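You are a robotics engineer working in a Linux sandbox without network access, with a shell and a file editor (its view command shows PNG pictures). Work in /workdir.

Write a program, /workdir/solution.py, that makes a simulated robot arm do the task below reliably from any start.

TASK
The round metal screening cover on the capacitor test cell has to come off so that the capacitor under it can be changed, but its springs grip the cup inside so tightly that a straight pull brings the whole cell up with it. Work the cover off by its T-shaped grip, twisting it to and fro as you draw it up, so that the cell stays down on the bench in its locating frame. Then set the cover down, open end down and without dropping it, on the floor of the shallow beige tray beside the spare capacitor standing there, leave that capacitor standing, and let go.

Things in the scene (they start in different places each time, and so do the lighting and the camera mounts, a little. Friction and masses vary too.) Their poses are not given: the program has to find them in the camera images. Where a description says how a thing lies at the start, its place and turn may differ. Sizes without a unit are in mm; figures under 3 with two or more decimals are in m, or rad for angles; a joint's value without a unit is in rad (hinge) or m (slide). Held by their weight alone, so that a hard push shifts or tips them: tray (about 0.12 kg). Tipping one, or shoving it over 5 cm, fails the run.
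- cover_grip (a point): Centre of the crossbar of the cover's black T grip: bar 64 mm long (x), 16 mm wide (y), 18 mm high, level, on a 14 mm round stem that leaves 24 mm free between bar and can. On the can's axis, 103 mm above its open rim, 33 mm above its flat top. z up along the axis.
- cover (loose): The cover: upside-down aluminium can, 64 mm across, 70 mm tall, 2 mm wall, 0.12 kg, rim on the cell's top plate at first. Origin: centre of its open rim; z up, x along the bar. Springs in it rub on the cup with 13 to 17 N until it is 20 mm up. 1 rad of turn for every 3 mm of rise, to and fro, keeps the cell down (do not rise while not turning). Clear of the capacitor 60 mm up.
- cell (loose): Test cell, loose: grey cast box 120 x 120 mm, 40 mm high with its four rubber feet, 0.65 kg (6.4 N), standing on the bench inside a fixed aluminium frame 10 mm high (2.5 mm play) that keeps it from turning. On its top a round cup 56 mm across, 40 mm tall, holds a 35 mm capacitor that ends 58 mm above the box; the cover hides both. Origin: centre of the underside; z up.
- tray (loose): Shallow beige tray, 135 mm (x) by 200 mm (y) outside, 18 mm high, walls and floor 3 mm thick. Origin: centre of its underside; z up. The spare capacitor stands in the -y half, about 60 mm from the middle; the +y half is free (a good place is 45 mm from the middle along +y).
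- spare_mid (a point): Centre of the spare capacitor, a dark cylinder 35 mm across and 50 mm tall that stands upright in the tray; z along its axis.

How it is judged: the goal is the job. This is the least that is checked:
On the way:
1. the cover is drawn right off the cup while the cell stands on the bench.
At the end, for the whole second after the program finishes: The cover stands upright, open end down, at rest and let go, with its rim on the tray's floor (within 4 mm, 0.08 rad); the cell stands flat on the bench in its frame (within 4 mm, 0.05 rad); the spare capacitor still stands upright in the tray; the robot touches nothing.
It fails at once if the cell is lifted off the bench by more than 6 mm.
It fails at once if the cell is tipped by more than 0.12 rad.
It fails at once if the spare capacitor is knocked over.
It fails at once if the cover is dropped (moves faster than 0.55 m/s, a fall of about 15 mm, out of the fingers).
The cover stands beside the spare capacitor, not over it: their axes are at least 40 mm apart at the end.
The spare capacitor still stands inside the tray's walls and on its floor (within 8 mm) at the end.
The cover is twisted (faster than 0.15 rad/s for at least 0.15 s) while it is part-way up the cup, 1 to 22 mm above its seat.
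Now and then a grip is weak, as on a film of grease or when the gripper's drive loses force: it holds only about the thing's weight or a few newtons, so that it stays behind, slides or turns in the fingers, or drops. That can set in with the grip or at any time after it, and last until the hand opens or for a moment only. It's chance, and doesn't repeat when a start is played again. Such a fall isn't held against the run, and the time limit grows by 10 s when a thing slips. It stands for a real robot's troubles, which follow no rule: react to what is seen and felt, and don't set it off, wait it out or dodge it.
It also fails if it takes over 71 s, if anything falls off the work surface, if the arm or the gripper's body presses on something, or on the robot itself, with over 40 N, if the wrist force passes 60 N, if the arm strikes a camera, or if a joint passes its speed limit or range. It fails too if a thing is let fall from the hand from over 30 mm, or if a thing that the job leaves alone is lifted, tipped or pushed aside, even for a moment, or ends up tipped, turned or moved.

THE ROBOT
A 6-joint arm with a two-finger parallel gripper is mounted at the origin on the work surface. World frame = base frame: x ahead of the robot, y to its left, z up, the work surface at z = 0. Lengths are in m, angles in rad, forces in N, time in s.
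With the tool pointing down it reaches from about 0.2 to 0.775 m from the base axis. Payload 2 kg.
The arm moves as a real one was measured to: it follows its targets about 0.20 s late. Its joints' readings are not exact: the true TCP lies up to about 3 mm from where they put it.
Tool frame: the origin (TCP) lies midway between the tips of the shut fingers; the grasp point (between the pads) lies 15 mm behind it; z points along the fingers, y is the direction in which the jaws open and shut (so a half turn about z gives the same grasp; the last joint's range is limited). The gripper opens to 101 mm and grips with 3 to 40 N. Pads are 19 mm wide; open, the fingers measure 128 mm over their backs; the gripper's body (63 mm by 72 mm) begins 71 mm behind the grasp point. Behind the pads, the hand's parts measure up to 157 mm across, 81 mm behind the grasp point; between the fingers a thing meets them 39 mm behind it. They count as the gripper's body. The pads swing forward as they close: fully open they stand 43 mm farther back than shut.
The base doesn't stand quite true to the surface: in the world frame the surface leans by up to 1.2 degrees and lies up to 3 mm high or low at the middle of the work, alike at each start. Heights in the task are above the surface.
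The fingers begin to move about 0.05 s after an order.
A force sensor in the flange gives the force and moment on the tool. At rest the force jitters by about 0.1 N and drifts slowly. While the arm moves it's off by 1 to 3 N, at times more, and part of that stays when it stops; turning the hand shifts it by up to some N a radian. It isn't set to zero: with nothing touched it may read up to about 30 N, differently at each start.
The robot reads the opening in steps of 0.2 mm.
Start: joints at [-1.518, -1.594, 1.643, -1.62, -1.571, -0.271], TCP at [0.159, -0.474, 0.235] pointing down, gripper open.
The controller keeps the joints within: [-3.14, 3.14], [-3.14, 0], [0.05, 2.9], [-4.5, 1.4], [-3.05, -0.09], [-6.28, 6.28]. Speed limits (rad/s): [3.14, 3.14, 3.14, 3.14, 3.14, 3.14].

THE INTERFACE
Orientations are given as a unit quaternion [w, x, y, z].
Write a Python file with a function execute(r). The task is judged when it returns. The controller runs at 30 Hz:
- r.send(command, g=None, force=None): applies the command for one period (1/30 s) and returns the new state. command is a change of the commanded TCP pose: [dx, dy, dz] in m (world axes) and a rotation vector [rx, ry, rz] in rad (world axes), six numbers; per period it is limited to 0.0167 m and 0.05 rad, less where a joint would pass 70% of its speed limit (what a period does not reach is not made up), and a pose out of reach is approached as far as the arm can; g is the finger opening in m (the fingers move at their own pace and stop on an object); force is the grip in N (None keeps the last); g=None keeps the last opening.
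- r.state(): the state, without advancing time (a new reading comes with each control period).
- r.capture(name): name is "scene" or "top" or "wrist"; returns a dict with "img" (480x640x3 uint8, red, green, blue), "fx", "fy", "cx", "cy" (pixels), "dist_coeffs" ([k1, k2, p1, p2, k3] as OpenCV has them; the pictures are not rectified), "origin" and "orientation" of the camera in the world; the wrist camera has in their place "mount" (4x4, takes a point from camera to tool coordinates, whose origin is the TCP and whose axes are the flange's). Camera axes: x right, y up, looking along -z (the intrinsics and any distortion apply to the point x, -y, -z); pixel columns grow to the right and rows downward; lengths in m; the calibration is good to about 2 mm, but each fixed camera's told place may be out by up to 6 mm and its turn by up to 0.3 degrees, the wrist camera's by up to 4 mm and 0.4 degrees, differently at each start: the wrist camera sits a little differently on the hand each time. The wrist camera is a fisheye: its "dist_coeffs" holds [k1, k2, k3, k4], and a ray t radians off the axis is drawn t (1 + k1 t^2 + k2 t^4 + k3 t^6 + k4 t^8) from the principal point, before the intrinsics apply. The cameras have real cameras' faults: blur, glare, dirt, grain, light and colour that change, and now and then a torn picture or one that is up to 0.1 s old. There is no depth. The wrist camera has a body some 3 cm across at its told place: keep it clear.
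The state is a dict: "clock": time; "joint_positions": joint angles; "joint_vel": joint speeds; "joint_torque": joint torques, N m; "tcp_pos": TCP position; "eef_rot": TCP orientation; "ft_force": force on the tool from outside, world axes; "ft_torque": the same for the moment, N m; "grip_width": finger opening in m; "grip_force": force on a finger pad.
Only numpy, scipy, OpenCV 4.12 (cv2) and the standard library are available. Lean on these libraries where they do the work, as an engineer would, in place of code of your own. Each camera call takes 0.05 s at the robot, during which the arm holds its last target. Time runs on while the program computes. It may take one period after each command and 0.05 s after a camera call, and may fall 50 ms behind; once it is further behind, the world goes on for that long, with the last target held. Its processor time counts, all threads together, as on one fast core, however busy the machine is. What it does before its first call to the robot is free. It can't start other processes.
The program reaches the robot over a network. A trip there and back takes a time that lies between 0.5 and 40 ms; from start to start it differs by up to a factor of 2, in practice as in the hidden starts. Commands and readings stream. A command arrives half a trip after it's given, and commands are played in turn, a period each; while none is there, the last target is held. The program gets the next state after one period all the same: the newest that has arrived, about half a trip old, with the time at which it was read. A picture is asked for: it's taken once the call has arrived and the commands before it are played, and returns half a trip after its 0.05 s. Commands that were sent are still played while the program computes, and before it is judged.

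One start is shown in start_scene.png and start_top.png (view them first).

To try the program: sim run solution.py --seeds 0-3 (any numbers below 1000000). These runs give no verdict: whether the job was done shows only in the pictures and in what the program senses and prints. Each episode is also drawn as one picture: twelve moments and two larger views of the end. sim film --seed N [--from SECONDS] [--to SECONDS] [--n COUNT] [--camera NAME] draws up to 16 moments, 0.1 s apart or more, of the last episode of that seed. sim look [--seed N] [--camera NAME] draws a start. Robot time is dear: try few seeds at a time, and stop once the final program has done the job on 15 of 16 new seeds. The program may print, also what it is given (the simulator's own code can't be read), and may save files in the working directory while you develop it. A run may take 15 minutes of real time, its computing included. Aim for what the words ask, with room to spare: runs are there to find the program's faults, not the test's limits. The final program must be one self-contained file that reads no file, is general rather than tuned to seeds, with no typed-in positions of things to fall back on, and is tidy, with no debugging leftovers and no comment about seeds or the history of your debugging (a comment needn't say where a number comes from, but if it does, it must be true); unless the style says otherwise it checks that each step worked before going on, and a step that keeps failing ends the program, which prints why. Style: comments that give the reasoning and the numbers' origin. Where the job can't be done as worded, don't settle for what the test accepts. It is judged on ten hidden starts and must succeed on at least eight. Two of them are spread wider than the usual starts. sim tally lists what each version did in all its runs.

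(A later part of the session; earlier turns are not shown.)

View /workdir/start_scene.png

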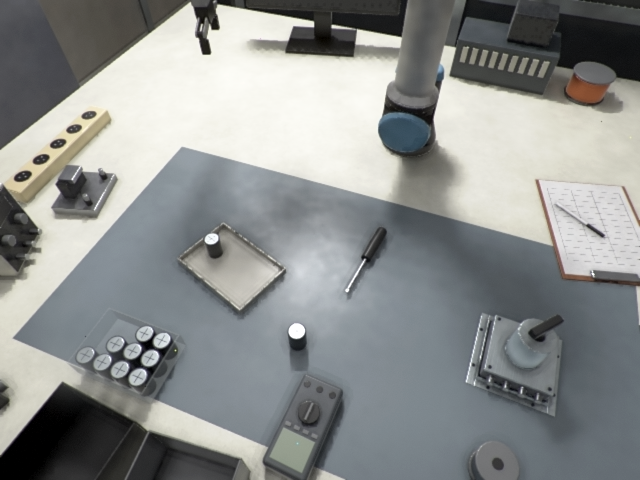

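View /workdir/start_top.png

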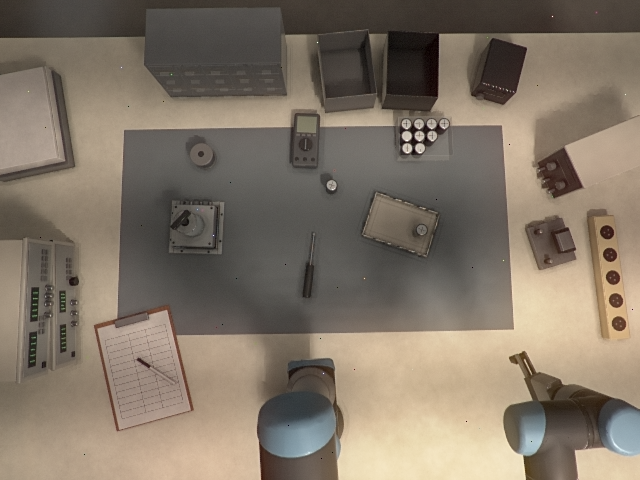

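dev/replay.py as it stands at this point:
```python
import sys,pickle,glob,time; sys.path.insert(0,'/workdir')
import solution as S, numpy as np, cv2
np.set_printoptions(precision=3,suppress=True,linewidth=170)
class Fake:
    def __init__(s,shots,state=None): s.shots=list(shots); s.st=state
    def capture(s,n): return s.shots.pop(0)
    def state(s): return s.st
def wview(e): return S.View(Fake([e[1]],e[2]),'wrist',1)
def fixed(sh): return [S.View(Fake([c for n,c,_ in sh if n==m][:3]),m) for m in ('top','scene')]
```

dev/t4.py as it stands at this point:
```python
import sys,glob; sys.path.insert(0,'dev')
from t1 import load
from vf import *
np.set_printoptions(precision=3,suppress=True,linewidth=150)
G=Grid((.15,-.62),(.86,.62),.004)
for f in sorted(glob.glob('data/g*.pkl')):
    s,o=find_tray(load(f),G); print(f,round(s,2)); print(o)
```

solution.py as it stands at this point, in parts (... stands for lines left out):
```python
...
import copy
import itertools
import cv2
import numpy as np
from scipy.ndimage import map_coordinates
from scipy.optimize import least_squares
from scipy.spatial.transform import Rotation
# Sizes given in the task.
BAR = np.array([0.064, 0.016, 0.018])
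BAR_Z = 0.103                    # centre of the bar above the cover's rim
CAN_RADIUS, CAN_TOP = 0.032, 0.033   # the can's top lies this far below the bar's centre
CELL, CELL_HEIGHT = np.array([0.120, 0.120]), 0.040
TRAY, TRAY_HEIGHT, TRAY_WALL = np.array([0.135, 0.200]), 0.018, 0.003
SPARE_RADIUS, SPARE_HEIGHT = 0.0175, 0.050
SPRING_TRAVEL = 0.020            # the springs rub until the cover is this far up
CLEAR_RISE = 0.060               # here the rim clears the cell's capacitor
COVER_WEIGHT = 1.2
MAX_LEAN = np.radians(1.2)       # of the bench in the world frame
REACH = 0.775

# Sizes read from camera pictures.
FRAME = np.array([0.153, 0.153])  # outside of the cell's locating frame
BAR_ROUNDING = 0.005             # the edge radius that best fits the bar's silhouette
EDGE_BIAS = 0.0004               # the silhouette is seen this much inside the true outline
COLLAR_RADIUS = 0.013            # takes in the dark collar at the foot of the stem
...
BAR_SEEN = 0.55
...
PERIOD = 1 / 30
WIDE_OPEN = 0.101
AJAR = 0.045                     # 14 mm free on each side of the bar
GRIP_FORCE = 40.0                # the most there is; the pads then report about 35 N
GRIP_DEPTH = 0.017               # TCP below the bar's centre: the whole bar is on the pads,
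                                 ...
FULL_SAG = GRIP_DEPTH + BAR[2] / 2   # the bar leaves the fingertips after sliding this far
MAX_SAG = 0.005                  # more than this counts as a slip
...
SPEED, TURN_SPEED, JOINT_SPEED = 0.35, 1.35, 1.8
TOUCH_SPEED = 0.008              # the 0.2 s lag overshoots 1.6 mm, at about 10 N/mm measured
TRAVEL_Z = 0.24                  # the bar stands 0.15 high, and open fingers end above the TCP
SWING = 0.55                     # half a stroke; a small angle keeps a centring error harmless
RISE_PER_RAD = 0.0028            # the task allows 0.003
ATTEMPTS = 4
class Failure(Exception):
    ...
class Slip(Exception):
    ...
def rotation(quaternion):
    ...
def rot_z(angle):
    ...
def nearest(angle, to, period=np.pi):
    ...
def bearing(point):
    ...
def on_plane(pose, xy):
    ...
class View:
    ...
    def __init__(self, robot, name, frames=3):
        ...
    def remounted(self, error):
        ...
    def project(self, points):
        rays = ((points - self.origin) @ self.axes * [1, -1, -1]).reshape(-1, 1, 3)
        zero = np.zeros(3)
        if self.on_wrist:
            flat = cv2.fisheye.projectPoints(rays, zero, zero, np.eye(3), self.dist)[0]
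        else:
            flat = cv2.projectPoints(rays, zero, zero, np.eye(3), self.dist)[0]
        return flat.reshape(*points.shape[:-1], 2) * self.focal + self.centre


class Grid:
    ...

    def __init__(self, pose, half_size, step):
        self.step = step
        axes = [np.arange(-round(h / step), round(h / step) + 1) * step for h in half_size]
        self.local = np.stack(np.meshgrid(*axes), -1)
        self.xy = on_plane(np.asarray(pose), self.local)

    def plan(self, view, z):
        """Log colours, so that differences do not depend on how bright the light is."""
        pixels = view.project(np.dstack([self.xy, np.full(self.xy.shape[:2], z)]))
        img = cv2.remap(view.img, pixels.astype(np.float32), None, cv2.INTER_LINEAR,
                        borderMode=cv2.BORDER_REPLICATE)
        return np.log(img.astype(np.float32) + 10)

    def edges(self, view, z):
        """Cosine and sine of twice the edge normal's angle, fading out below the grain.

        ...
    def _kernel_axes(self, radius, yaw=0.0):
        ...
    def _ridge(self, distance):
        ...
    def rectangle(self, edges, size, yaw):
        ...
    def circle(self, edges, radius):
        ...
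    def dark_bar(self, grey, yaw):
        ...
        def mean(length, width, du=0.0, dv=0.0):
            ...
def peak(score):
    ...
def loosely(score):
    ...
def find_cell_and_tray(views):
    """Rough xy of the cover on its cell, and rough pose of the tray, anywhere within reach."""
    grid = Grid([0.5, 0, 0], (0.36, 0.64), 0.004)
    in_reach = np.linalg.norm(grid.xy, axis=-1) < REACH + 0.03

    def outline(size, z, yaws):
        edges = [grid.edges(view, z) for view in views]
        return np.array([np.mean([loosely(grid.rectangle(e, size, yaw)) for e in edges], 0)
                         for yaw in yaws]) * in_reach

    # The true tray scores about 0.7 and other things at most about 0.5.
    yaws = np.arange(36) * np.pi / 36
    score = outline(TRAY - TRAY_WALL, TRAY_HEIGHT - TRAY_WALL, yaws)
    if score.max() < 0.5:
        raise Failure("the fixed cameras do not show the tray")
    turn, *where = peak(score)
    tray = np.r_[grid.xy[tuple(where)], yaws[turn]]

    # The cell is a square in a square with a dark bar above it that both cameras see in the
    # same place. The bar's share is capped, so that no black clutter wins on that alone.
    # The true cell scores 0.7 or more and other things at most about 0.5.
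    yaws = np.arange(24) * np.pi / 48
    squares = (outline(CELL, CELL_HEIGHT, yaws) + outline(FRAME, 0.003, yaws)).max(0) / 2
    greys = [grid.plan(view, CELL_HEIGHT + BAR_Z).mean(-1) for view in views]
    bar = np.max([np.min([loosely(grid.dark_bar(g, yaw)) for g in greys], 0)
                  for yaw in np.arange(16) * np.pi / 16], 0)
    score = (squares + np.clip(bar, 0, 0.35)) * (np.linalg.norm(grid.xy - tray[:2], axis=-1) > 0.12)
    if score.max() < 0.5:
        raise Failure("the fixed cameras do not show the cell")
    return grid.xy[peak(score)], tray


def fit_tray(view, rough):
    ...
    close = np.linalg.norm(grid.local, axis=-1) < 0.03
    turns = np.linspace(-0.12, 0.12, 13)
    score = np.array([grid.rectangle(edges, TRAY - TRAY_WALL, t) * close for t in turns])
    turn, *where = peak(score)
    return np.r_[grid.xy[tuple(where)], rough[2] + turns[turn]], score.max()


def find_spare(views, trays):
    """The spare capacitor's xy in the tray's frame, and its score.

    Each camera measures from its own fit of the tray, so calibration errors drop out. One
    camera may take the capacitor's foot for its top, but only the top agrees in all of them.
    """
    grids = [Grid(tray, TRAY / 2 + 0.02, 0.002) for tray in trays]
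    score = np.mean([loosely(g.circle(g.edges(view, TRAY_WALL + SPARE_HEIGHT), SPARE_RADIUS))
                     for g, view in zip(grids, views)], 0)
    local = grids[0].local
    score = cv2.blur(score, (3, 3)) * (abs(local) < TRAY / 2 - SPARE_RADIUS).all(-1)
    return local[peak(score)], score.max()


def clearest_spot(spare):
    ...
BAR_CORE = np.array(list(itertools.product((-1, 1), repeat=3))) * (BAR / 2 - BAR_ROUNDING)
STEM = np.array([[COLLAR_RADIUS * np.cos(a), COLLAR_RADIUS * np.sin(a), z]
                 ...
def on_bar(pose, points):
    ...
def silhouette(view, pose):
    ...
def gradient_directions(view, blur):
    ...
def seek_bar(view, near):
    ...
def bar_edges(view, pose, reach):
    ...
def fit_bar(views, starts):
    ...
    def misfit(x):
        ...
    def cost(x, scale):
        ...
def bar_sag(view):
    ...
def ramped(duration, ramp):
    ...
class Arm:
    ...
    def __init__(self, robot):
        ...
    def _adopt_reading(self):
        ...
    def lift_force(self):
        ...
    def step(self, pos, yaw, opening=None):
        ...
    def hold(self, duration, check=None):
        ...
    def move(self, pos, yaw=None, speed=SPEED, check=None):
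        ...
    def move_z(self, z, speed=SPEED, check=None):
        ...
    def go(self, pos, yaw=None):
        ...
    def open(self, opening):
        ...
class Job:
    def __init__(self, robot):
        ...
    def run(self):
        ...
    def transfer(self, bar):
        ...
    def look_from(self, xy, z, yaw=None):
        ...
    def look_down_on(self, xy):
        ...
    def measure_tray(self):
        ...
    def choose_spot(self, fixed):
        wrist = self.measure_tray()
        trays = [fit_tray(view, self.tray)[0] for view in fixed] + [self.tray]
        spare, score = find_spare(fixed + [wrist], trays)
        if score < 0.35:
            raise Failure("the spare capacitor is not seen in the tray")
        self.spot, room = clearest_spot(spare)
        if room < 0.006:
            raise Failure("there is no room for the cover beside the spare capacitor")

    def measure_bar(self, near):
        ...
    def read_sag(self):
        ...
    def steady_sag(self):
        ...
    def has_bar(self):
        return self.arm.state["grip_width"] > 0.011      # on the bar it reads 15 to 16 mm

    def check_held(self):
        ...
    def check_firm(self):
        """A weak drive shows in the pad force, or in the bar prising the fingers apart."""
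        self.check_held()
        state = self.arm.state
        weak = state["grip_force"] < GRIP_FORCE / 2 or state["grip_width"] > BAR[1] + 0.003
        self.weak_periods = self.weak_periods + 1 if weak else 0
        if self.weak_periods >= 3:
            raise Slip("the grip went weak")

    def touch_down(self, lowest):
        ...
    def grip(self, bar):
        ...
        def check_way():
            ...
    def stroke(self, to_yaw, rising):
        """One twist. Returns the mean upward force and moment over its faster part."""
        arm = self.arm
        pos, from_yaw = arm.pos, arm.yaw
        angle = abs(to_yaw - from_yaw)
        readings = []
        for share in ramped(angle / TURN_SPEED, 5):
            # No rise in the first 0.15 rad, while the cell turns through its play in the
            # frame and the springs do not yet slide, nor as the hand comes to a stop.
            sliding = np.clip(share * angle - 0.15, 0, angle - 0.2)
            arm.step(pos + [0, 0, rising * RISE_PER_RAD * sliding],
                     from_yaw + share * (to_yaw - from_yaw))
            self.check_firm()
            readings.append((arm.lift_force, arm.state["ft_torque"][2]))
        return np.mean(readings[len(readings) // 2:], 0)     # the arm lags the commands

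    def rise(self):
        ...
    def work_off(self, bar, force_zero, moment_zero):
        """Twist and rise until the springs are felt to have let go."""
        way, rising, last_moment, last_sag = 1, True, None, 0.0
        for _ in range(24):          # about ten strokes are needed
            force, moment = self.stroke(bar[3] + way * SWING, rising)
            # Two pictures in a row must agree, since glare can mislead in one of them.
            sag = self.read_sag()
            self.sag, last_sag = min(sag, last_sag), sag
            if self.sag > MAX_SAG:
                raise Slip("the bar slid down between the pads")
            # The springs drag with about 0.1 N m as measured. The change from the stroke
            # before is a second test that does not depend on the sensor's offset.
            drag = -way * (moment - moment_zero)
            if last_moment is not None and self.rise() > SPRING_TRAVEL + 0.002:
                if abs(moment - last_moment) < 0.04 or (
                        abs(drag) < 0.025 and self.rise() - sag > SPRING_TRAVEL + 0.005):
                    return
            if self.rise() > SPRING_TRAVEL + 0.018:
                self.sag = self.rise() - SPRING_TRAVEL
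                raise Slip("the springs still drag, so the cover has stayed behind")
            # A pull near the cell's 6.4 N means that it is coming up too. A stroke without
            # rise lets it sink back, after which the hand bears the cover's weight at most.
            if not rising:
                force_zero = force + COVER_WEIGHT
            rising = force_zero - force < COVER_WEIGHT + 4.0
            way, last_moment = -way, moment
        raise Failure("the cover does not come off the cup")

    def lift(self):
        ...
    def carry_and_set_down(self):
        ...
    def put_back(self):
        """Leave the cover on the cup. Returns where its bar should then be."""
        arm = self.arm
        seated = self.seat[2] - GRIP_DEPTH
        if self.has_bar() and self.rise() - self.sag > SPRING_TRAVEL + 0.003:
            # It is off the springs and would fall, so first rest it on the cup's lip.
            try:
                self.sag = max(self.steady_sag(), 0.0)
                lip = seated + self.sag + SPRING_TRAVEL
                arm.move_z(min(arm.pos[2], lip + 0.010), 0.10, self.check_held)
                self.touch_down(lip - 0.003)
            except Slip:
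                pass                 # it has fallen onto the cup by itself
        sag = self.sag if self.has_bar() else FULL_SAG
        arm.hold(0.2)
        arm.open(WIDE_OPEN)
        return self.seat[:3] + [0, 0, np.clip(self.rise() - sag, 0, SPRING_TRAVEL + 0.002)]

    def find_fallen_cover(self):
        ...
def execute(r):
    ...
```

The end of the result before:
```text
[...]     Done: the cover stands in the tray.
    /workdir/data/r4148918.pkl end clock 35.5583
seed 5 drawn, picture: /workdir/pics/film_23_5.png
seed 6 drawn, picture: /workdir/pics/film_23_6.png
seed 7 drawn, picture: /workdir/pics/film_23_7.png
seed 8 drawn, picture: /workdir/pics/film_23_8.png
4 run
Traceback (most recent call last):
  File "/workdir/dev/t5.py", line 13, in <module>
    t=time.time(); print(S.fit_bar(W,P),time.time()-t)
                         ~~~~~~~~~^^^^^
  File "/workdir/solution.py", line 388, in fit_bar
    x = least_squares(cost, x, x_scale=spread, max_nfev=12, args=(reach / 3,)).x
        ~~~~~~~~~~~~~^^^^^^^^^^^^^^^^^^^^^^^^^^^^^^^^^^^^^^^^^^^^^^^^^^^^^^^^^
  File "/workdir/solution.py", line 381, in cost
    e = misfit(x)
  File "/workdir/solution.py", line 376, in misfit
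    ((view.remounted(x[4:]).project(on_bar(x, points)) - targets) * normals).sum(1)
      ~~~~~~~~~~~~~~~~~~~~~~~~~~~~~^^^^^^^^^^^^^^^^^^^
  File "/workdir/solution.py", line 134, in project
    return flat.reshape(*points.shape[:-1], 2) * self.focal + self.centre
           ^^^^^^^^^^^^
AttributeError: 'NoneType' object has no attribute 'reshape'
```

```bash
cd /workdir; python3 dev/plot.py 3 48 3929089; cat > dev/t7.py <<'E'
from replay import *
for f in sorted(glob.glob('data/r*.pkl')):
    st,sh=pickle.load(open(f,'rb')); X=[s[3] for s in st if s[3]['grip_width']>.04]
    q=np.array([s['joint_positions'][5] for s in X]); m=np.array([s['ft_torque'][2] for s in X]); fz=np.array([s['ft_force'][2] for s in X])
    print(f,np.ptp(q).round(2),np.polyfit(q,m,1),m.std().round(3),np.polyfit(q,fz,1),np.ptp(fz).round(1))
E
python3 dev/t7.py
```

View /workdir/m.png

View /workdir/pics/film_23_5.png

```text
data/r3797754.pkl 3.92 [ 0.053 -0.039] 0.075 [0.002 0.892] 3.1
data/r3829247.pkl 3.14 [0.038 0.014] 0.043 [ 0.077 -3.506] 3.7
data/r3839688.pkl 3.16 [-0.03   0.001] 0.04 [-0.077 -2.99 ] 3.7
data/r3929089.pkl 3.67 [-0.303  0.273] 0.42 [-0.037 -1.9  ] 3.3
data/r3943364.pkl 3.14 [-0.021 -0.01 ] 0.033 [ -0.09  -12.138] 3.1
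data/r4005024.pkl 4.1 [0.013 0.068] 0.018 [  0.132 -14.085] 3.0
data/r4073624.pkl 3.15 [0.013 0.015] 0.016 [-0.017  0.221] 3.5
data/r4148918.pkl 4.74 [-0.078 -0.067] 0.108 [-0.004  7.11 ] 2.8
data/r4200663.pkl 3.33 [-0.177 -0.479] 0.258 [-0.003  1.454] 3.3
```

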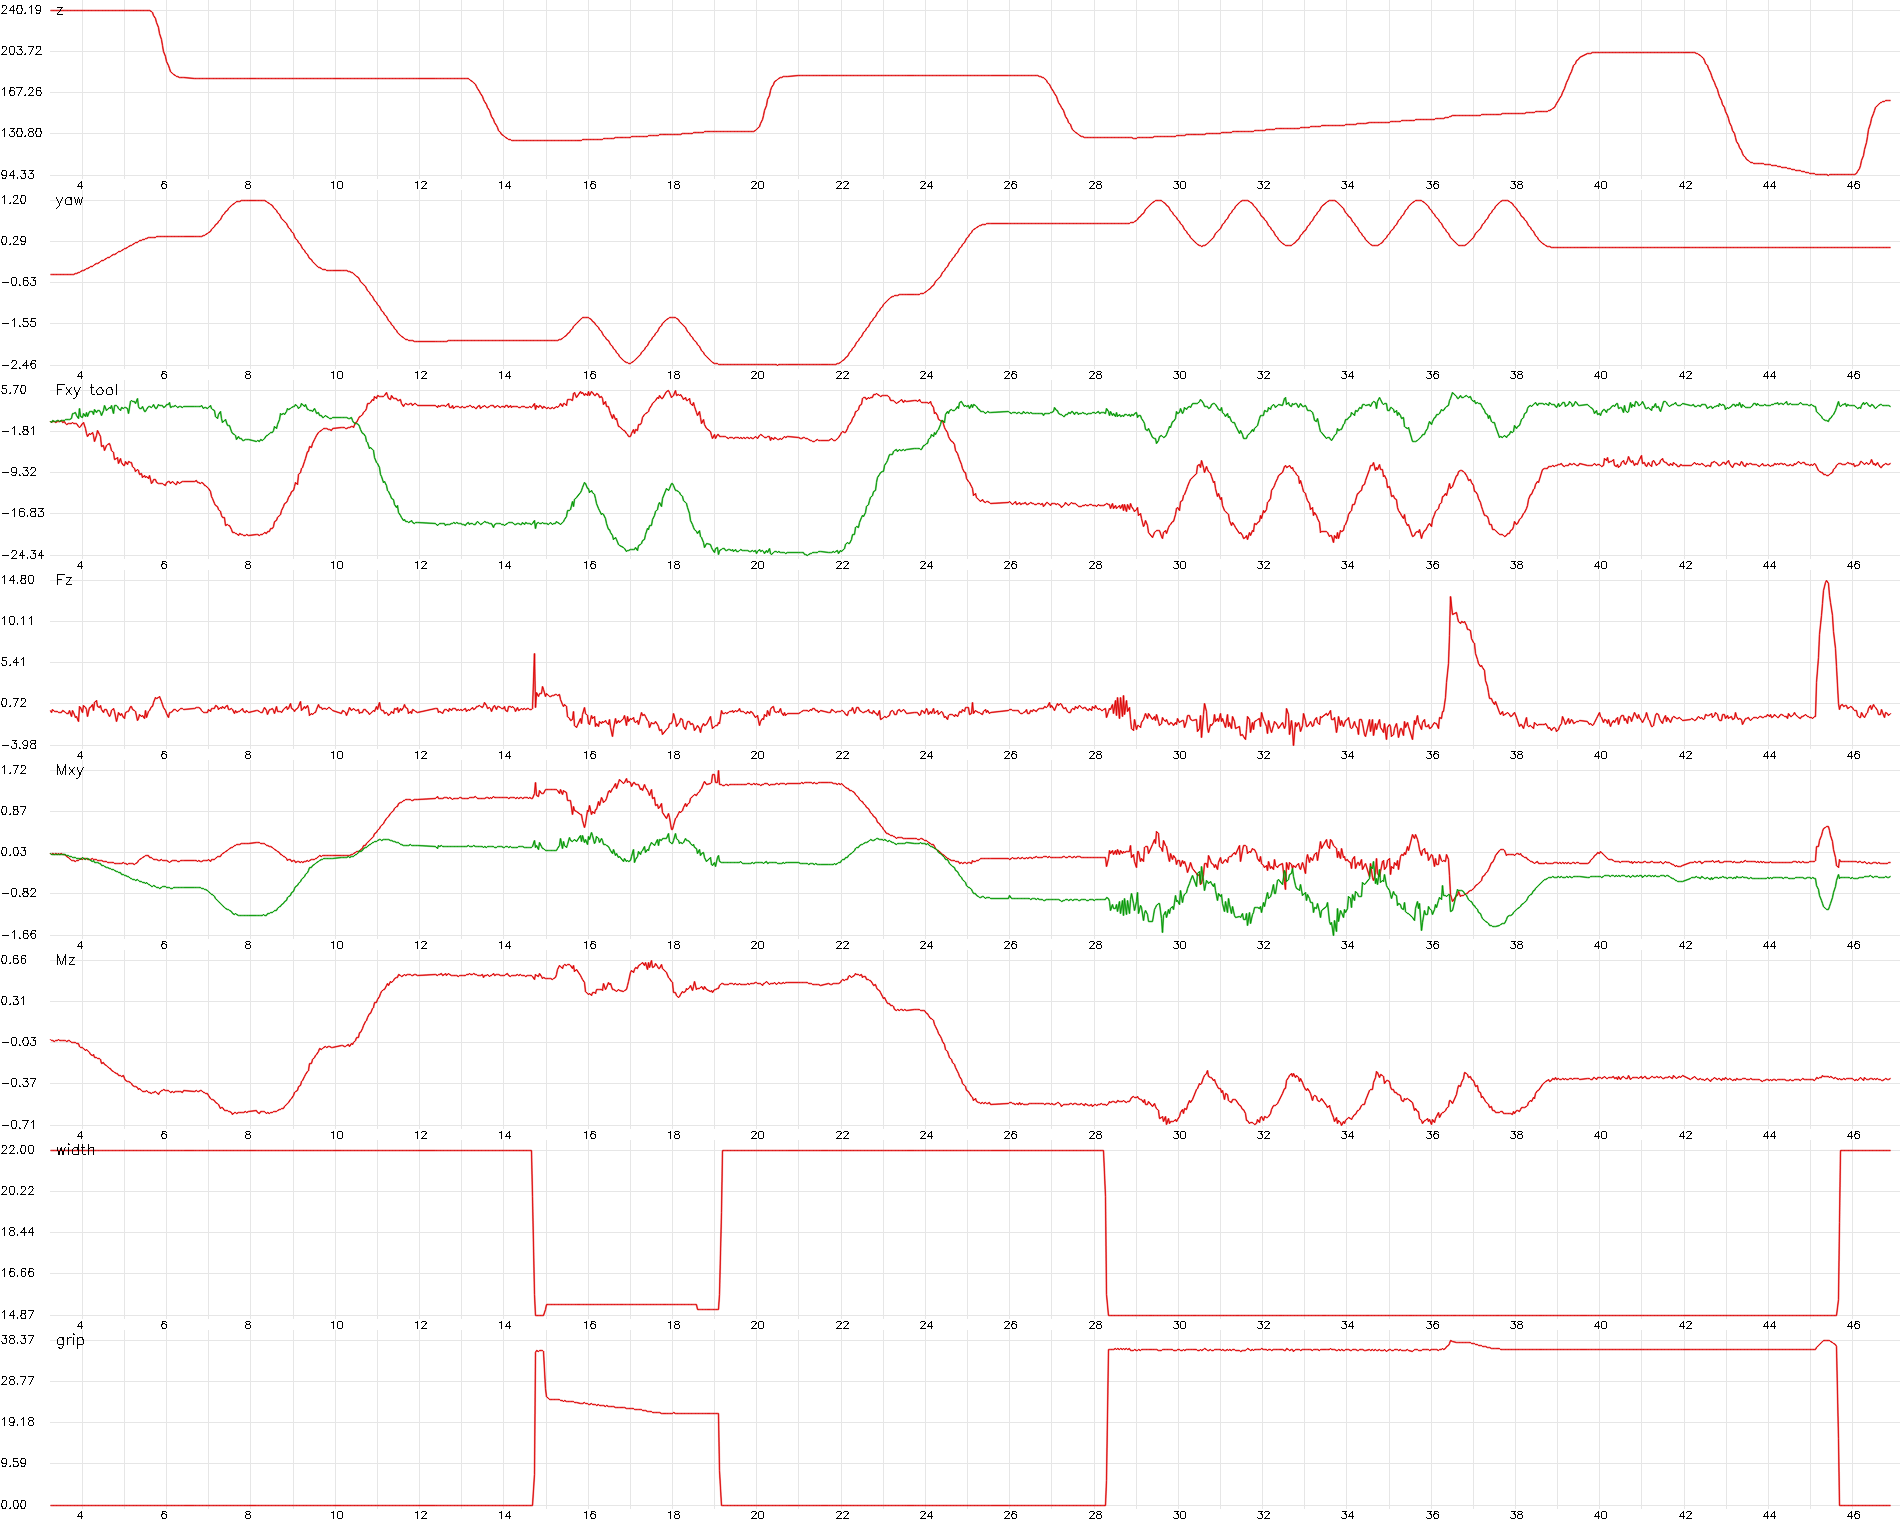

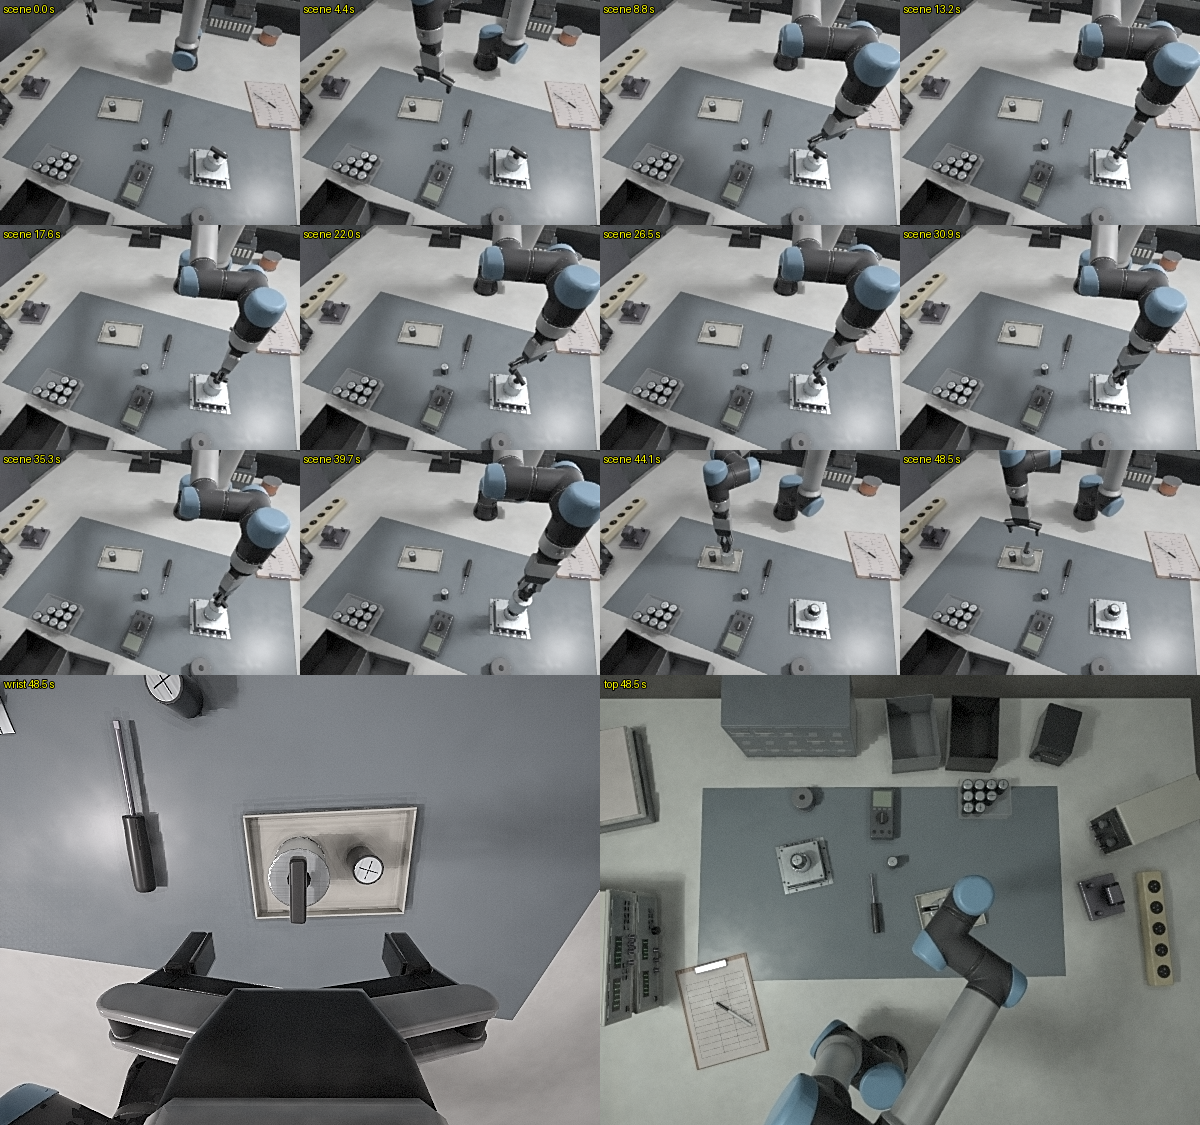

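```bash
cd /workdir; python3 - <<'E'
s=open('solution.py').read()
def rep(a,b):
    global s
    assert s.count(a)==1,(a,s.count(a)); s=s.replace(a,b)
rep('''        zero = np.zeros(3)
        if self.on_wrist:
''','''        zero = np.zeros(3)
        if len(rays) == 0:
            return np.zeros((0, 2))
        if self.on_wrist:
''')
rep('''    def plan(self, view, z):
        """Log colours, so that differences do not depend on how bright the light is."""
        pixels = view.project(np.dstack([self.xy, np.full(self.xy.shape[:2], z)]))
        img = cv2.remap(view.img, pixels.astype(np.float32), None, cv2.INTER_LINEAR,
''','''    def _pixels(self, view, z):
        return view.project(np.dstack([self.xy, np.full(self.xy.shape[:2], z)])).astype(np.float32)

    def seen(self, view, z):
        """Which points lie far enough inside the picture for most of a thing there to show."""
        pixels = self._pixels(view, z)
        return ((pixels > 20) & (pixels < np.array(view.img.shape[1::-1]) - 20)).all(-1)

    def plan(self, view, z):
        """Log colours, so that differences do not depend on how bright the light is."""
        img = cv2.remap(view.img, self._pixels(view, z), None, cv2.INTER_LINEAR,
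''')
rep('''        edges = [grid.edges(view, z) for view in views]
        return np.array([np.mean([loosely(grid.rectangle(e, size, yaw)) for e in edges], 0)
                         for yaw in yaws]) * in_reach
''','''        """Scores by yaw and place, averaged over the cameras that see the place."""
        edges = [grid.edges(view, z) for view in views]
        seen = np.array([grid.seen(view, z) for view in views])
        weights = seen * in_reach / np.maximum(seen.sum(0), 1)
        return np.array([sum(w * loosely(grid.rectangle(e, size, yaw))
                             for e, w in zip(edges, weights)) for yaw in yaws])
''')
rep('''    bar = np.max([np.min([loosely(grid.dark_bar(g, yaw)) for g in greys], 0)
                  for yaw in np.arange(16) * np.pi / 16], 0)
    score = (squares + np.clip(bar, 0, 0.35)) * (np.linalg.norm(grid.xy - tray[:2], axis=-1) > 0.12)
''','''    seen = np.array([grid.seen(view, CELL_HEIGHT + BAR_Z) for view in views])
    bar = np.max([np.min([loosely(grid.dark_bar(g, yaw)) for g in greys], 0, where=seen, initial=1)
                  for yaw in np.arange(16) * np.pi / 16], 0) * seen.any(0)
    off_tray = np.linalg.norm(grid.xy - tray[:2], axis=-1) > 0.12
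    score = (squares + np.clip(bar, 0, 0.35)) * off_tray * in_reach
''')
rep('''def find_spare(views, trays):''','''def find_spare(views, rough):''')
rep('''    grids = [Grid(tray, TRAY / 2 + 0.02, 0.002) for tray in trays]
    score = np.mean([loosely(g.circle(g.edges(view, TRAY_WALL + SPARE_HEIGHT), SPARE_RADIUS))
                     for g, view in zip(grids, views)], 0)
    local = grids[0].local
    score = cv2.blur(score, (3, 3)) * (abs(local) < TRAY / 2 - SPARE_RADIUS).all(-1)
    return local[peak(score)], score.max()
''','''    scores, weights = [], []
    for view in views:
        tray, fit = fit_tray(view, rough)
        grid = Grid(tray, TRAY / 2 + 0.02, 0.002)
        scores.append(loosely(grid.circle(grid.edges(view, TRAY_WALL + SPARE_HEIGHT), SPARE_RADIUS)))
        weights.append(fit ** 2)     # a camera that hardly sees the tray has little say
    inside = (abs(grid.local) < TRAY / 2 - SPARE_RADIUS).all(-1)
    score = cv2.blur(np.average(scores, 0, weights), (3, 3)) * inside
    return grid.local[peak(score)], score.max()
''')
rep('''        trays = [fit_tray(view, self.tray)[0] for view in fixed] + [self.tray]
        spare, score = find_spare(fixed + [wrist], trays)
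        if score < 0.35:
''','''        spare, score = find_spare(fixed + [wrist], self.tray)
        if score < 0.35:             # it scores about 0.6, and the bare floor about 0.25
''')
rep('''        return self.arm.state["grip_width"] > 0.011      # on the bar it reads 15 to 16 mm
''','''        """The opening reads 15 mm on the bar, and up to about 25 mm with the bar askew."""
        return 0.011 < self.arm.state["grip_width"] < 0.035
''')
rep('''        """A weak drive shows in the pad force, or in the bar prising the fingers apart."""
''','''        """A sound grip reads 34 to 38 N; a weak one less, or the bar prises it open."""
''')
rep('state["grip_force"] < GRIP_FORCE / 2 or','state["grip_force"] < 28 or')
rep('''        """One twist. Returns the mean upward force and moment over its faster part."""''','''        """One twist. Returns each period's yaw, upward force and moment about z."""''')
rep('''            readings.append((arm.lift_force, arm.state["ft_torque"][2]))
        return np.mean(readings[len(readings) // 2:], 0)     # the arm lags the commands
''','''            yaw = nearest(bearing(rotation(arm.state["eef_rot"])[:, 0]), arm.yaw, 2 * np.pi)
            readings.append((yaw, arm.lift_force, arm.state["ft_torque"][2]))
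        return np.array(readings)
''')
old=s[s.index("        way, rising, last_moment"):s.index("            if self.rise() > SPRING_TRAVEL + 0.018")]
rep(old,'''        # Half a stroke takes the hand to one side; all later ones pass the middle at speed.
        self.stroke(bar[3] + SWING, rising=True)
        way, rising, last_moment, last_sag = -1, True, np.inf, 0.0
        for _ in range(24):          # about ten strokes are needed
            readings = self.stroke(bar[3] + way * SWING, rising)
            # The sensor's offset changes with the hand's yaw, by more than the springs' drag,
            # so it is read at the yaw at which it was zeroed, from a line through the middle.
            middle = readings[np.argsort(abs(readings[:, 0] - bar[3]))[:11]]
            force, moment = np.polyfit(middle[:, 0] - bar[3], middle[:, 1:], 1)[1]
            # Two pictures in a row must agree, since glare can mislead in one of them.
            sag = self.read_sag()
            self.sag, last_sag = min(sag, last_sag), sag
            if self.sag > MAX_SAG:
                raise Slip("the bar slid down between the pads")
            # The springs drag with about 0.1 N m as measured. Comparing with the stroke before,
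            # which went the other way, still works if the zero has drifted.
            free = abs(moment - moment_zero) < 0.025 or abs(moment - last_moment) < 0.04
            if free and self.rise() > SPRING_TRAVEL + 0.004:
                return
''')
rep('''                lip = seated + self.sag + SPRING_TRAVEL
                arm.move_z(min(arm.pos[2], lip + 0.010), 0.10, self.check_held)
                self.touch_down(lip - 0.003)
''','''                # The can has only 2 mm of play on the cup, so that part of the way is felt.
                arm.move_z(min(arm.pos[2], seated + self.sag + CUP_HEIGHT + 0.005), 0.10,
                           self.check_held)
                self.touch_down(seated + self.sag + SPRING_TRAVEL - 0.003)
''')
rep("SPRING_TRAVEL = 0.020 ","CUP_HEIGHT = 0.040\nSPRING_TRAVEL = 0.020 ")
open('solution.py','w').write(s)
E
cat > dev/t8.py <<'E'
from replay import *
for f in sorted(glob.glob('data/g*.pkl')):
    d=pickle.load(open(f,'rb')); vs=[S.View(Fake(d[n]),n) for n in ('top','scene')]
    c,tr=S.find_cell_and_tray(vs); o=[c,tr,S.find_spare(vs,tr)]
    # hide the right part of the scene picture, as if things lay beyond its edge
    vs[1].img=vs[1].img[:,:380].copy()
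    try: c,tr=S.find_cell_and_tray(vs); o+=['crop',c,tr,S.find_spare(vs,tr)[0]]
    except S.Failure as e: o.append(e)
    print(*o)
E
python3 dev/t8.py
cat > dev/inject.py <<'E'

# Test harness only: provoke troubles through the commands, by which start it is.
_Arm_step=Arm.step
_F={'mode':None,'n':0,'done':False}
def _step(self,pos,yaw,opening=None):
    global GRIP_FORCE
    job=_F['job']; m=_F['mode']
    if job.seat is not None and not _F['done'] and job.has_bar():
        d=np.linalg.norm(pos[:2]-job.seat[:2]); spot=on_plane(job.tray,job.spot)
        if m=='weak_lift' and job.rise()>.066: GRIP_FORCE=3.0; _F['done']=True; print('inject',m)
        if (m=='drop_mid' and d>.13) or (m=='drop_tray' and np.linalg.norm(pos[:2]-spot)<.001 and job.rise()<.05) or (m=='drop_cup' and job.rise()>.06):
            _F['n']=5; _F['done']=True; print('inject',m)
    if _F['n']:
        _F['n']-=1; opening=.022 if _F['n'] else 0.0
    if opening==WIDE_OPEN: GRIP_FORCE=40.0
    _Arm_step(self,pos,yaw,opening)
Arm.step=_step
_cs=Job.choose_spot
def _choose(self,fixed):
    _F['mode']=MODES[int(fixed[0].origin[0]*1e7)]; _cs(self,fixed)
Job.choose_spot=_choose
_init=Job.__init__
def _i(self,r): _F['job']=self; _init(self,r)
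Job.__init__=_i
MODES={3943364:'weak_lift',4073624:'drop_mid',3839688:'drop_cup',3929089:'drop_tray'}
E
cat solution.py dev/trace.py dev/inject.py dev/log_tail.py > dev/run.py; sim run dev/run.py --seeds 2-5
```

```text
[ 0.58 -0.22] [0.6   0.284 3.054] (array([-0.002,  0.042]), np.float32(0.5934604)) crop [ 0.58 -0.22] [0.588 0.292 3.054] [-0.004  0.044]
[0.496 0.228] [ 0.576 -0.252  0.175] (array([ 0.014, -0.048]), np.float32(0.62464696)) crop [0.496 0.228] [ 0.576 -0.252  0.175] [ 0.014 -0.048]
[ 0.408 -0.26 ] [0.532 0.36  0.262] (array([ 0.018, -0.052]), np.float32(0.62865573)) crop [ 0.408 -0.26 ] [0.508 0.352 0.262] [ 0.018 -0.054]
[0.492 0.28 ] [ 0.448 -0.268  2.88 ] (array([-0.01 ,  0.038]), np.float32(0.61514837)) crop [0.492 0.276] [ 0.448 -0.268  2.88 ] [-0.01   0.038]
[0.612 0.248] [ 0.46  -0.228  0.175] (array([ 0.004, -0.034]), np.float32(0.69920206)) crop [0.608 0.248] [ 0.46  -0.228  0.175] [ 0.004 -0.034]
[0.564 0.3  ] [ 0.588 -0.248  0.   ] (array([-0.008, -0.028]), np.float32(0.6216855)) crop [0.564 0.296] [ 0.588 -0.248  0.   ] [-0.008 -0.028]
[0.588 0.244] [ 0.524 -0.176  2.793] (array([-0.024,  0.03 ]), np.float32(0.5816487)) crop [0.592 0.24 ] [ 0.524 -0.176  2.793] [-0.024  0.03 ]
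[ 0.552 -0.216] [0.544 0.184 2.88 ] (array([-0.028,  0.04 ]), np.float32(0.64335644)) crop [ 0.552 -0.216] [0.54  0.168 2.88 ] [-0.028  0.042]
[0.556 0.4  ] [ 0.524 -0.256  3.054] (array([-0.026,  0.052]), np.float32(0.59904736)) crop [0.556 0.4  ] [ 0.524 -0.256  3.054] [-0.026  0.052]
[0.476 0.312] [ 0.664 -0.148  3.054] (array([-0.012,  0.042]), np.float32(0.6342221)) crop [0.464 0.304] [ 0.664 -0.148  3.054] [-0.012  0.042]
seed 2: ran (62.83 s, 1.86 s of it while the program computed)
  peaks (forces smoothed over 0.04 s; joint_speed as a share of its limit): {'wrist_N': 15.23, 'joint_speed': 0.43}
  printed:
        clearest_spot (array([ 0.006, -0.04 ]), np.float64(0.025))
    3.4 choose_spot None z=0.2400
        seek_bar (array([0.582, 0.24 , 0.143, 0.314]), 0.83)
        seek_bar (array([0.581, 0.24 , 0.143, 0.314]), 0.85)
        seek_bar (array([0.586, 0.239, 0.143, 0.314]), 0.76)
        seek_bar (array([0.587, 0.244, 0.143, 0.314]), 0.8)
        fit_bar 0.97
    11.4 measure_bar [0.5839 0.2418 0.1442 3.4349] z=0.1800
    14.5 grip [-11.7125   0.0662] z=0.1272
    25.3 work_off None z=0.1534
    inject weak_lift
    At 26.0 s the grip went weak; gripping afresh.
    26.0 steady_sag 0.004 z=0.2016
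    30.5 touch_down True z=0.1539
    31.5 put_back [0.5839 0.2418 0.1662] z=0.1539
        seek_bar (array([0.585, 0.246, 0.166, 0.838]), 0.79)
        seek_bar (array([0.585, 0.246, 0.166, 0.838]), 0.79)
        seek_bar (array([0.587, 0.241, 0.166, 0.838]), 0.81)
        seek_bar (array([0.582, 0.238, 0.166, 0.838]), 0.84)
        fit_bar 0.94
    37.2 measure_bar [0.5834 0.2421 0.168  0.8443] z=0.2032
    At 40.4 s the grip went weak; gripping afresh.
    40.4 steady_sag 0.001 z=0.1510
    42.0 touch_down False z=0.1451
    43.0 put_back [0.5839 0.2418 0.1611] z=0.1451
        seek_bar (array([0.58 , 0.237, 0.161, 0.838]), 0.84)
        seek_bar (array([0.58 , 0.237, 0.161, 0.838]), 0.84)
        seek_bar (array([0.579, 0.245, 0.161, 0.89 ]), 0.77)
        seek_bar (array([0.586, 0.247, 0.161, 0.838]), 0.79)
        fit_bar 0.96
    48.6 measure_bar [ 0.5829  0.2424  0.1674 -2.2978] z=0.1981
    51.8 grip [-11.7161   0.0687] z=0.1504
    53.3 work_off None z=0.1539
    54.3 steady_sag 0.001 z=0.2052
    56.3 steady_sag 0.002 z=0.2052
    60.0 touch_down True z=0.0969
        seek_bar (array([ 0.532, -0.133,  0.112,  0.262]), 0.69)
    Done: the cover stands in the tray.
    /workdir/data/r3943364.pkl end clock 61.4583
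seed 3: stopped at 50.19 s: the force at the wrist passed 60 N (50.19 s, 2.38 s of it while the program computed)
  peaks (forces smoothed over 0.04 s; joint_speed as a share of its limit): {'wrist_N': 63.57, 'joint_speed': 0.43}
  printed:
        clearest_spot (array([ 0.002, -0.034]), np.float64(0.03))
    4.5 choose_spot None z=0.2400
        seek_bar (array([ 0.546, -0.206,  0.143,  1.676]), 0.85)
        seek_bar (array([ 0.549, -0.205,  0.143,  1.676]), 0.83)
        seek_bar (array([ 0.545, -0.21 ,  0.143,  1.728]), 0.7)
        seek_bar (array([ 0.55 , -0.213,  0.143,  1.676]), 0.87)
        fit_bar 0.96
    13.2 measure_bar [ 0.5493 -0.2086  0.1521  1.6848] z=0.1800
    16.3 grip [ 0.4677 -0.0128] z=0.1351
    27.1 work_off None z=0.1612
    28.1 steady_sag 0.001 z=0.2131
    inject drop_mid
    At 29.1 s the cover left the fingers; gripping afresh.
        seek_bar (array([ 0.537, -0.133,  0.112,  0.367]), 0.42)
        seek_bar (array([ 0.49 , -0.034,  0.112,  2.88 ]), 0.59)
        seek_bar (array([ 0.49 , -0.035,  0.112,  2.827]), 0.56)
        seek_bar (array([ 0.61 , -0.139,  0.112,  1.885]), 0.62)
        seek_bar (array([ 0.591, -0.046,  0.112,  0.   ]), 0.53)
        seek_bar (array([0.569, 0.043, 0.112, 2.932]), 0.57)
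        seek_bar (array([ 0.609, -0.139,  0.112,  1.937]), 0.6)
        seek_bar (array([ 0.643, -0.034,  0.112,  1.466]), 0.53)
        seek_bar (array([ 0.643, -0.034,  0.112,  1.414]), 0.54)
    32.8 find_fallen_cover [ 0.6096 -0.1392  0.1121] z=0.2400
        seek_bar (array([ 0.632, -0.169,  0.112,  1.885]), 0.63)
        seek_bar (array([ 0.622, -0.197,  0.112,  1.833]), 0.46)
        seek_bar (array([ 0.639, -0.172,  0.112,  1.937]), 0.59)
        seek_bar (array([ 0.61 , -0.156,  0.112,  1.885]), 0.57)
        fit_bar 0.42
        seek_bar (array([ 0.608, -0.17 ,  0.079,  1.885]), 0.62)
        seek_bar (array([ 0.606, -0.168,  0.079,  1.885]), 0.57)
        seek_bar (array([ 0.626, -0.181,  0.079,  1.885]), 0.7)
        seek_bar (array([ 0.614, -0.193,  0.079,  1.885]), 0.5)
        fit_bar 0.66
    46.9 measure_bar [ 0.6124 -0.1826  0.0586 -1.2699] z=0.1162
seed 4: stopped at 65.34 s: the program stopped with an error, or used up its computing time (65.34 s, 2.1 s of it while the program computed)
  peaks (forces smoothed over 0.04 s; joint_speed as a share of its limit): {'wrist_N': 14.52, 'joint_speed': 0.43}
  printed:
    Traceback (most recent call last):
      File "/workdir/dev/run.py", line 864, in execute
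        _pickle.dump((L.steps,L.shots),open(name,'wb'))
        ~~~~~~~~~~~~^^^^^^^^^^^^^^^^^^^^^^^^^^^^^^^^^^^
    OSError: [Errno 27] File too large
        clearest_spot (array([ 0.   , -0.038]), np.float64(0.025))
    2.9 choose_spot None z=0.2400
        seek_bar (array([0.499, 0.285, 0.143, 2.723]), 0.86)
        seek_bar (array([0.498, 0.284, 0.143, 2.723]), 0.84)
        seek_bar (array([0.498, 0.286, 0.143, 2.723]), 0.88)
        seek_bar (array([0.496, 0.285, 0.143, 2.775]), 0.82)
        fit_bar 0.9
    12.0 measure_bar [0.4968 0.285  0.1396 2.7413] z=0.1800
    15.1 grip [-2.6516  0.0898] z=0.1226
    25.9 work_off None z=0.1488
    inject drop_cup
    At 26.6 s the grip went weak; gripping afresh.
    26.6 steady_sag 0.017 z=0.1952
    28.1 put_back [0.4968 0.285  0.1616] z=0.1911
        seek_bar (array([0.506, 0.312, 0.162, 3.089]), 0.67)
        seek_bar (array([0.507, 0.311, 0.162, 0.157]), 0.68)
        seek_bar (array([0.515, 0.312, 0.162, 0.262]), 0.78)
        seek_bar (array([0.515, 0.311, 0.162, 0.105]), 0.86)
        fit_bar 0.62
    33.8 measure_bar [0.5141 0.3114 0.1603 0.1292] z=0.1986
    37.3 grip [-2.6111 -0.0093] z=0.1433
    38.2 steady_sag 0.0 z=0.2006
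    41.0 steady_sag 0.0 z=0.2006
    43.5 touch_down True z=0.1016
        seek_bar (array([ 0.452, -0.237,  0.119,  0.471]), 0.8)
    At 44.8 s the cover is not seen where it was set down; gripping afresh.
        seek_bar (array([ 0.438, -0.254,  0.1  ,  0.524]), 0.58)
        seek_bar (array([ 0.441, -0.239,  0.1  ,  0.524]), 0.64)
        seek_bar (array([ 0.427, -0.201,  0.1  ,  1.257]), 0.44)
        seek_bar (array([ 0.446, -0.236,  0.1  ,  0.524]), 0.82)
        seek_bar (array([ 0.447, -0.236,  0.1  ,  0.471]), 0.84)
        seek_bar (array([ 0.462, -0.188,  0.1  ,  2.88 ]), 0.43)
        seek_bar (array([ 0.51 , -0.314,  0.1  ,  1.414]), 0.57)
        seek_bar (array([ 0.535, -0.227,  0.1  ,  1.361]), 0.57)
        seek_bar (array([ 0.512, -0.2  ,  0.1  ,  2.88 ]), 0.42)
    48.0 find_fallen_cover [ 0.4467 -0.2363  0.0996] z=0.2400
        seek_bar (array([ 0.446, -0.235,  0.1  ,  0.524]), 0.82)
        seek_bar (array([ 0.445, -0.242,  0.1  ,  0.471]), 0.86)
        seek_bar (array([ 0.448, -0.234,  0.1  ,  0.524]), 0.81)
        seek_bar (array([ 0.454, -0.237,  0.1  ,  0.471]), 0.87)
        fit_bar 1.0
    55.0 measure_bar [ 0.4495 -0.2382  0.1105 -2.6601] z=0.1366
    58.0 grip [-2.5091  0.1169] z=0.0935
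    59.5 steady_sag 0.002 z=0.2006
    60.2 steady_sag 0.002 z=0.2006
    63.9 touch_down True z=0.0939
        seek_bar (array([ 0.464, -0.224,  0.109,  0.471]), 0.88)
    Done: the cover stands in the tray.
    /workdir/data/r3839688.pkl end clock 65.3417
seed 5: ran (48.63 s, 2.23 s of it while the program computed)
  peaks (forces smoothed over 0.04 s; joint_speed as a share of its limit): {'wrist_N': 13.73, 'joint_speed': 0.43}
  printed:
        clearest_spot (array([0.  , 0.04]), np.float64(0.025))
    3.1 choose_spot None z=0.2400
        seek_bar (array([0.617, 0.251, 0.143, 1.204]), 0.89)
        seek_bar (array([0.616, 0.253, 0.143, 1.257]), 0.88)
        seek_bar (array([0.616, 0.249, 0.143, 1.257]), 0.88)
        seek_bar (array([0.611, 0.248, 0.143, 1.204]), 0.88)
        fit_bar 1.0
    12.2 measure_bar [ 0.6138  0.251   0.1416 -1.9128] z=0.1800
    15.4 grip [-1.7256 -0.4403] z=0.1246
    26.2 work_off None z=0.1507
    27.1 steady_sag 0.001 z=0.2026
    29.6 steady_sag -0.006 z=0.2026
    inject drop_tray
    At 30.5 s the cover left the fingers; gripping afresh.
        seek_bar (array([ 0.439, -0.252,  0.102,  1.78 ]), 0.4)
        seek_bar (array([ 0.425, -0.177,  0.102,  1.78 ]), 0.51)
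        seek_bar (array([ 0.436, -0.15 ,  0.102,  0.209]), 0.45)
        seek_bar (array([ 0.443, -0.274,  0.102,  1.78 ]), 0.49)
        seek_bar (array([ 0.425, -0.177,  0.102,  1.728]), 0.53)
        seek_bar (array([ 0.48 , -0.135,  0.102,  0.157]), 0.58)
        seek_bar (array([ 0.492, -0.261,  0.102,  1.728]), 0.5)
        seek_bar (array([ 0.527, -0.168,  0.102,  1.78 ]), 0.48)
        seek_bar (array([ 0.48 , -0.136,  0.102,  0.157]), 0.57)
    34.7 find_fallen_cover [ 0.48   -0.1349  0.1016] z=0.2400
        seek_bar (array([ 0.495, -0.133,  0.102,  0.209]), 0.57)
        seek_bar (array([ 0.477, -0.124,  0.102,  0.209]), 0.57)
        seek_bar (array([ 0.479, -0.15 ,  0.102,  0.157]), 0.53)
        seek_bar (array([ 0.521, -0.13 ,  0.102,  2.827]), 0.54)
        fit_bar 0.14
        seek_bar (array([ 0.582, -0.142,  0.098,  2.775]), 0.53)
        seek_bar (array([ 0.582, -0.142,  0.098,  2.775]), 0.53)
    Stopped: the cover's grip is not seen standing upright where it should be.
    /workdir/data/r3929089.pkl end clock 47.2667
seed 2 drawn, picture: /workdir/pics/film_27_2.png
seed 3 drawn, picture: /workdir/pics/film_27_3.png
seed 4 drawn, picture: /workdir/pics/film_27_4.png
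seed 5 drawn, picture: /workdir/pics/film_27_5.png
4 run
```

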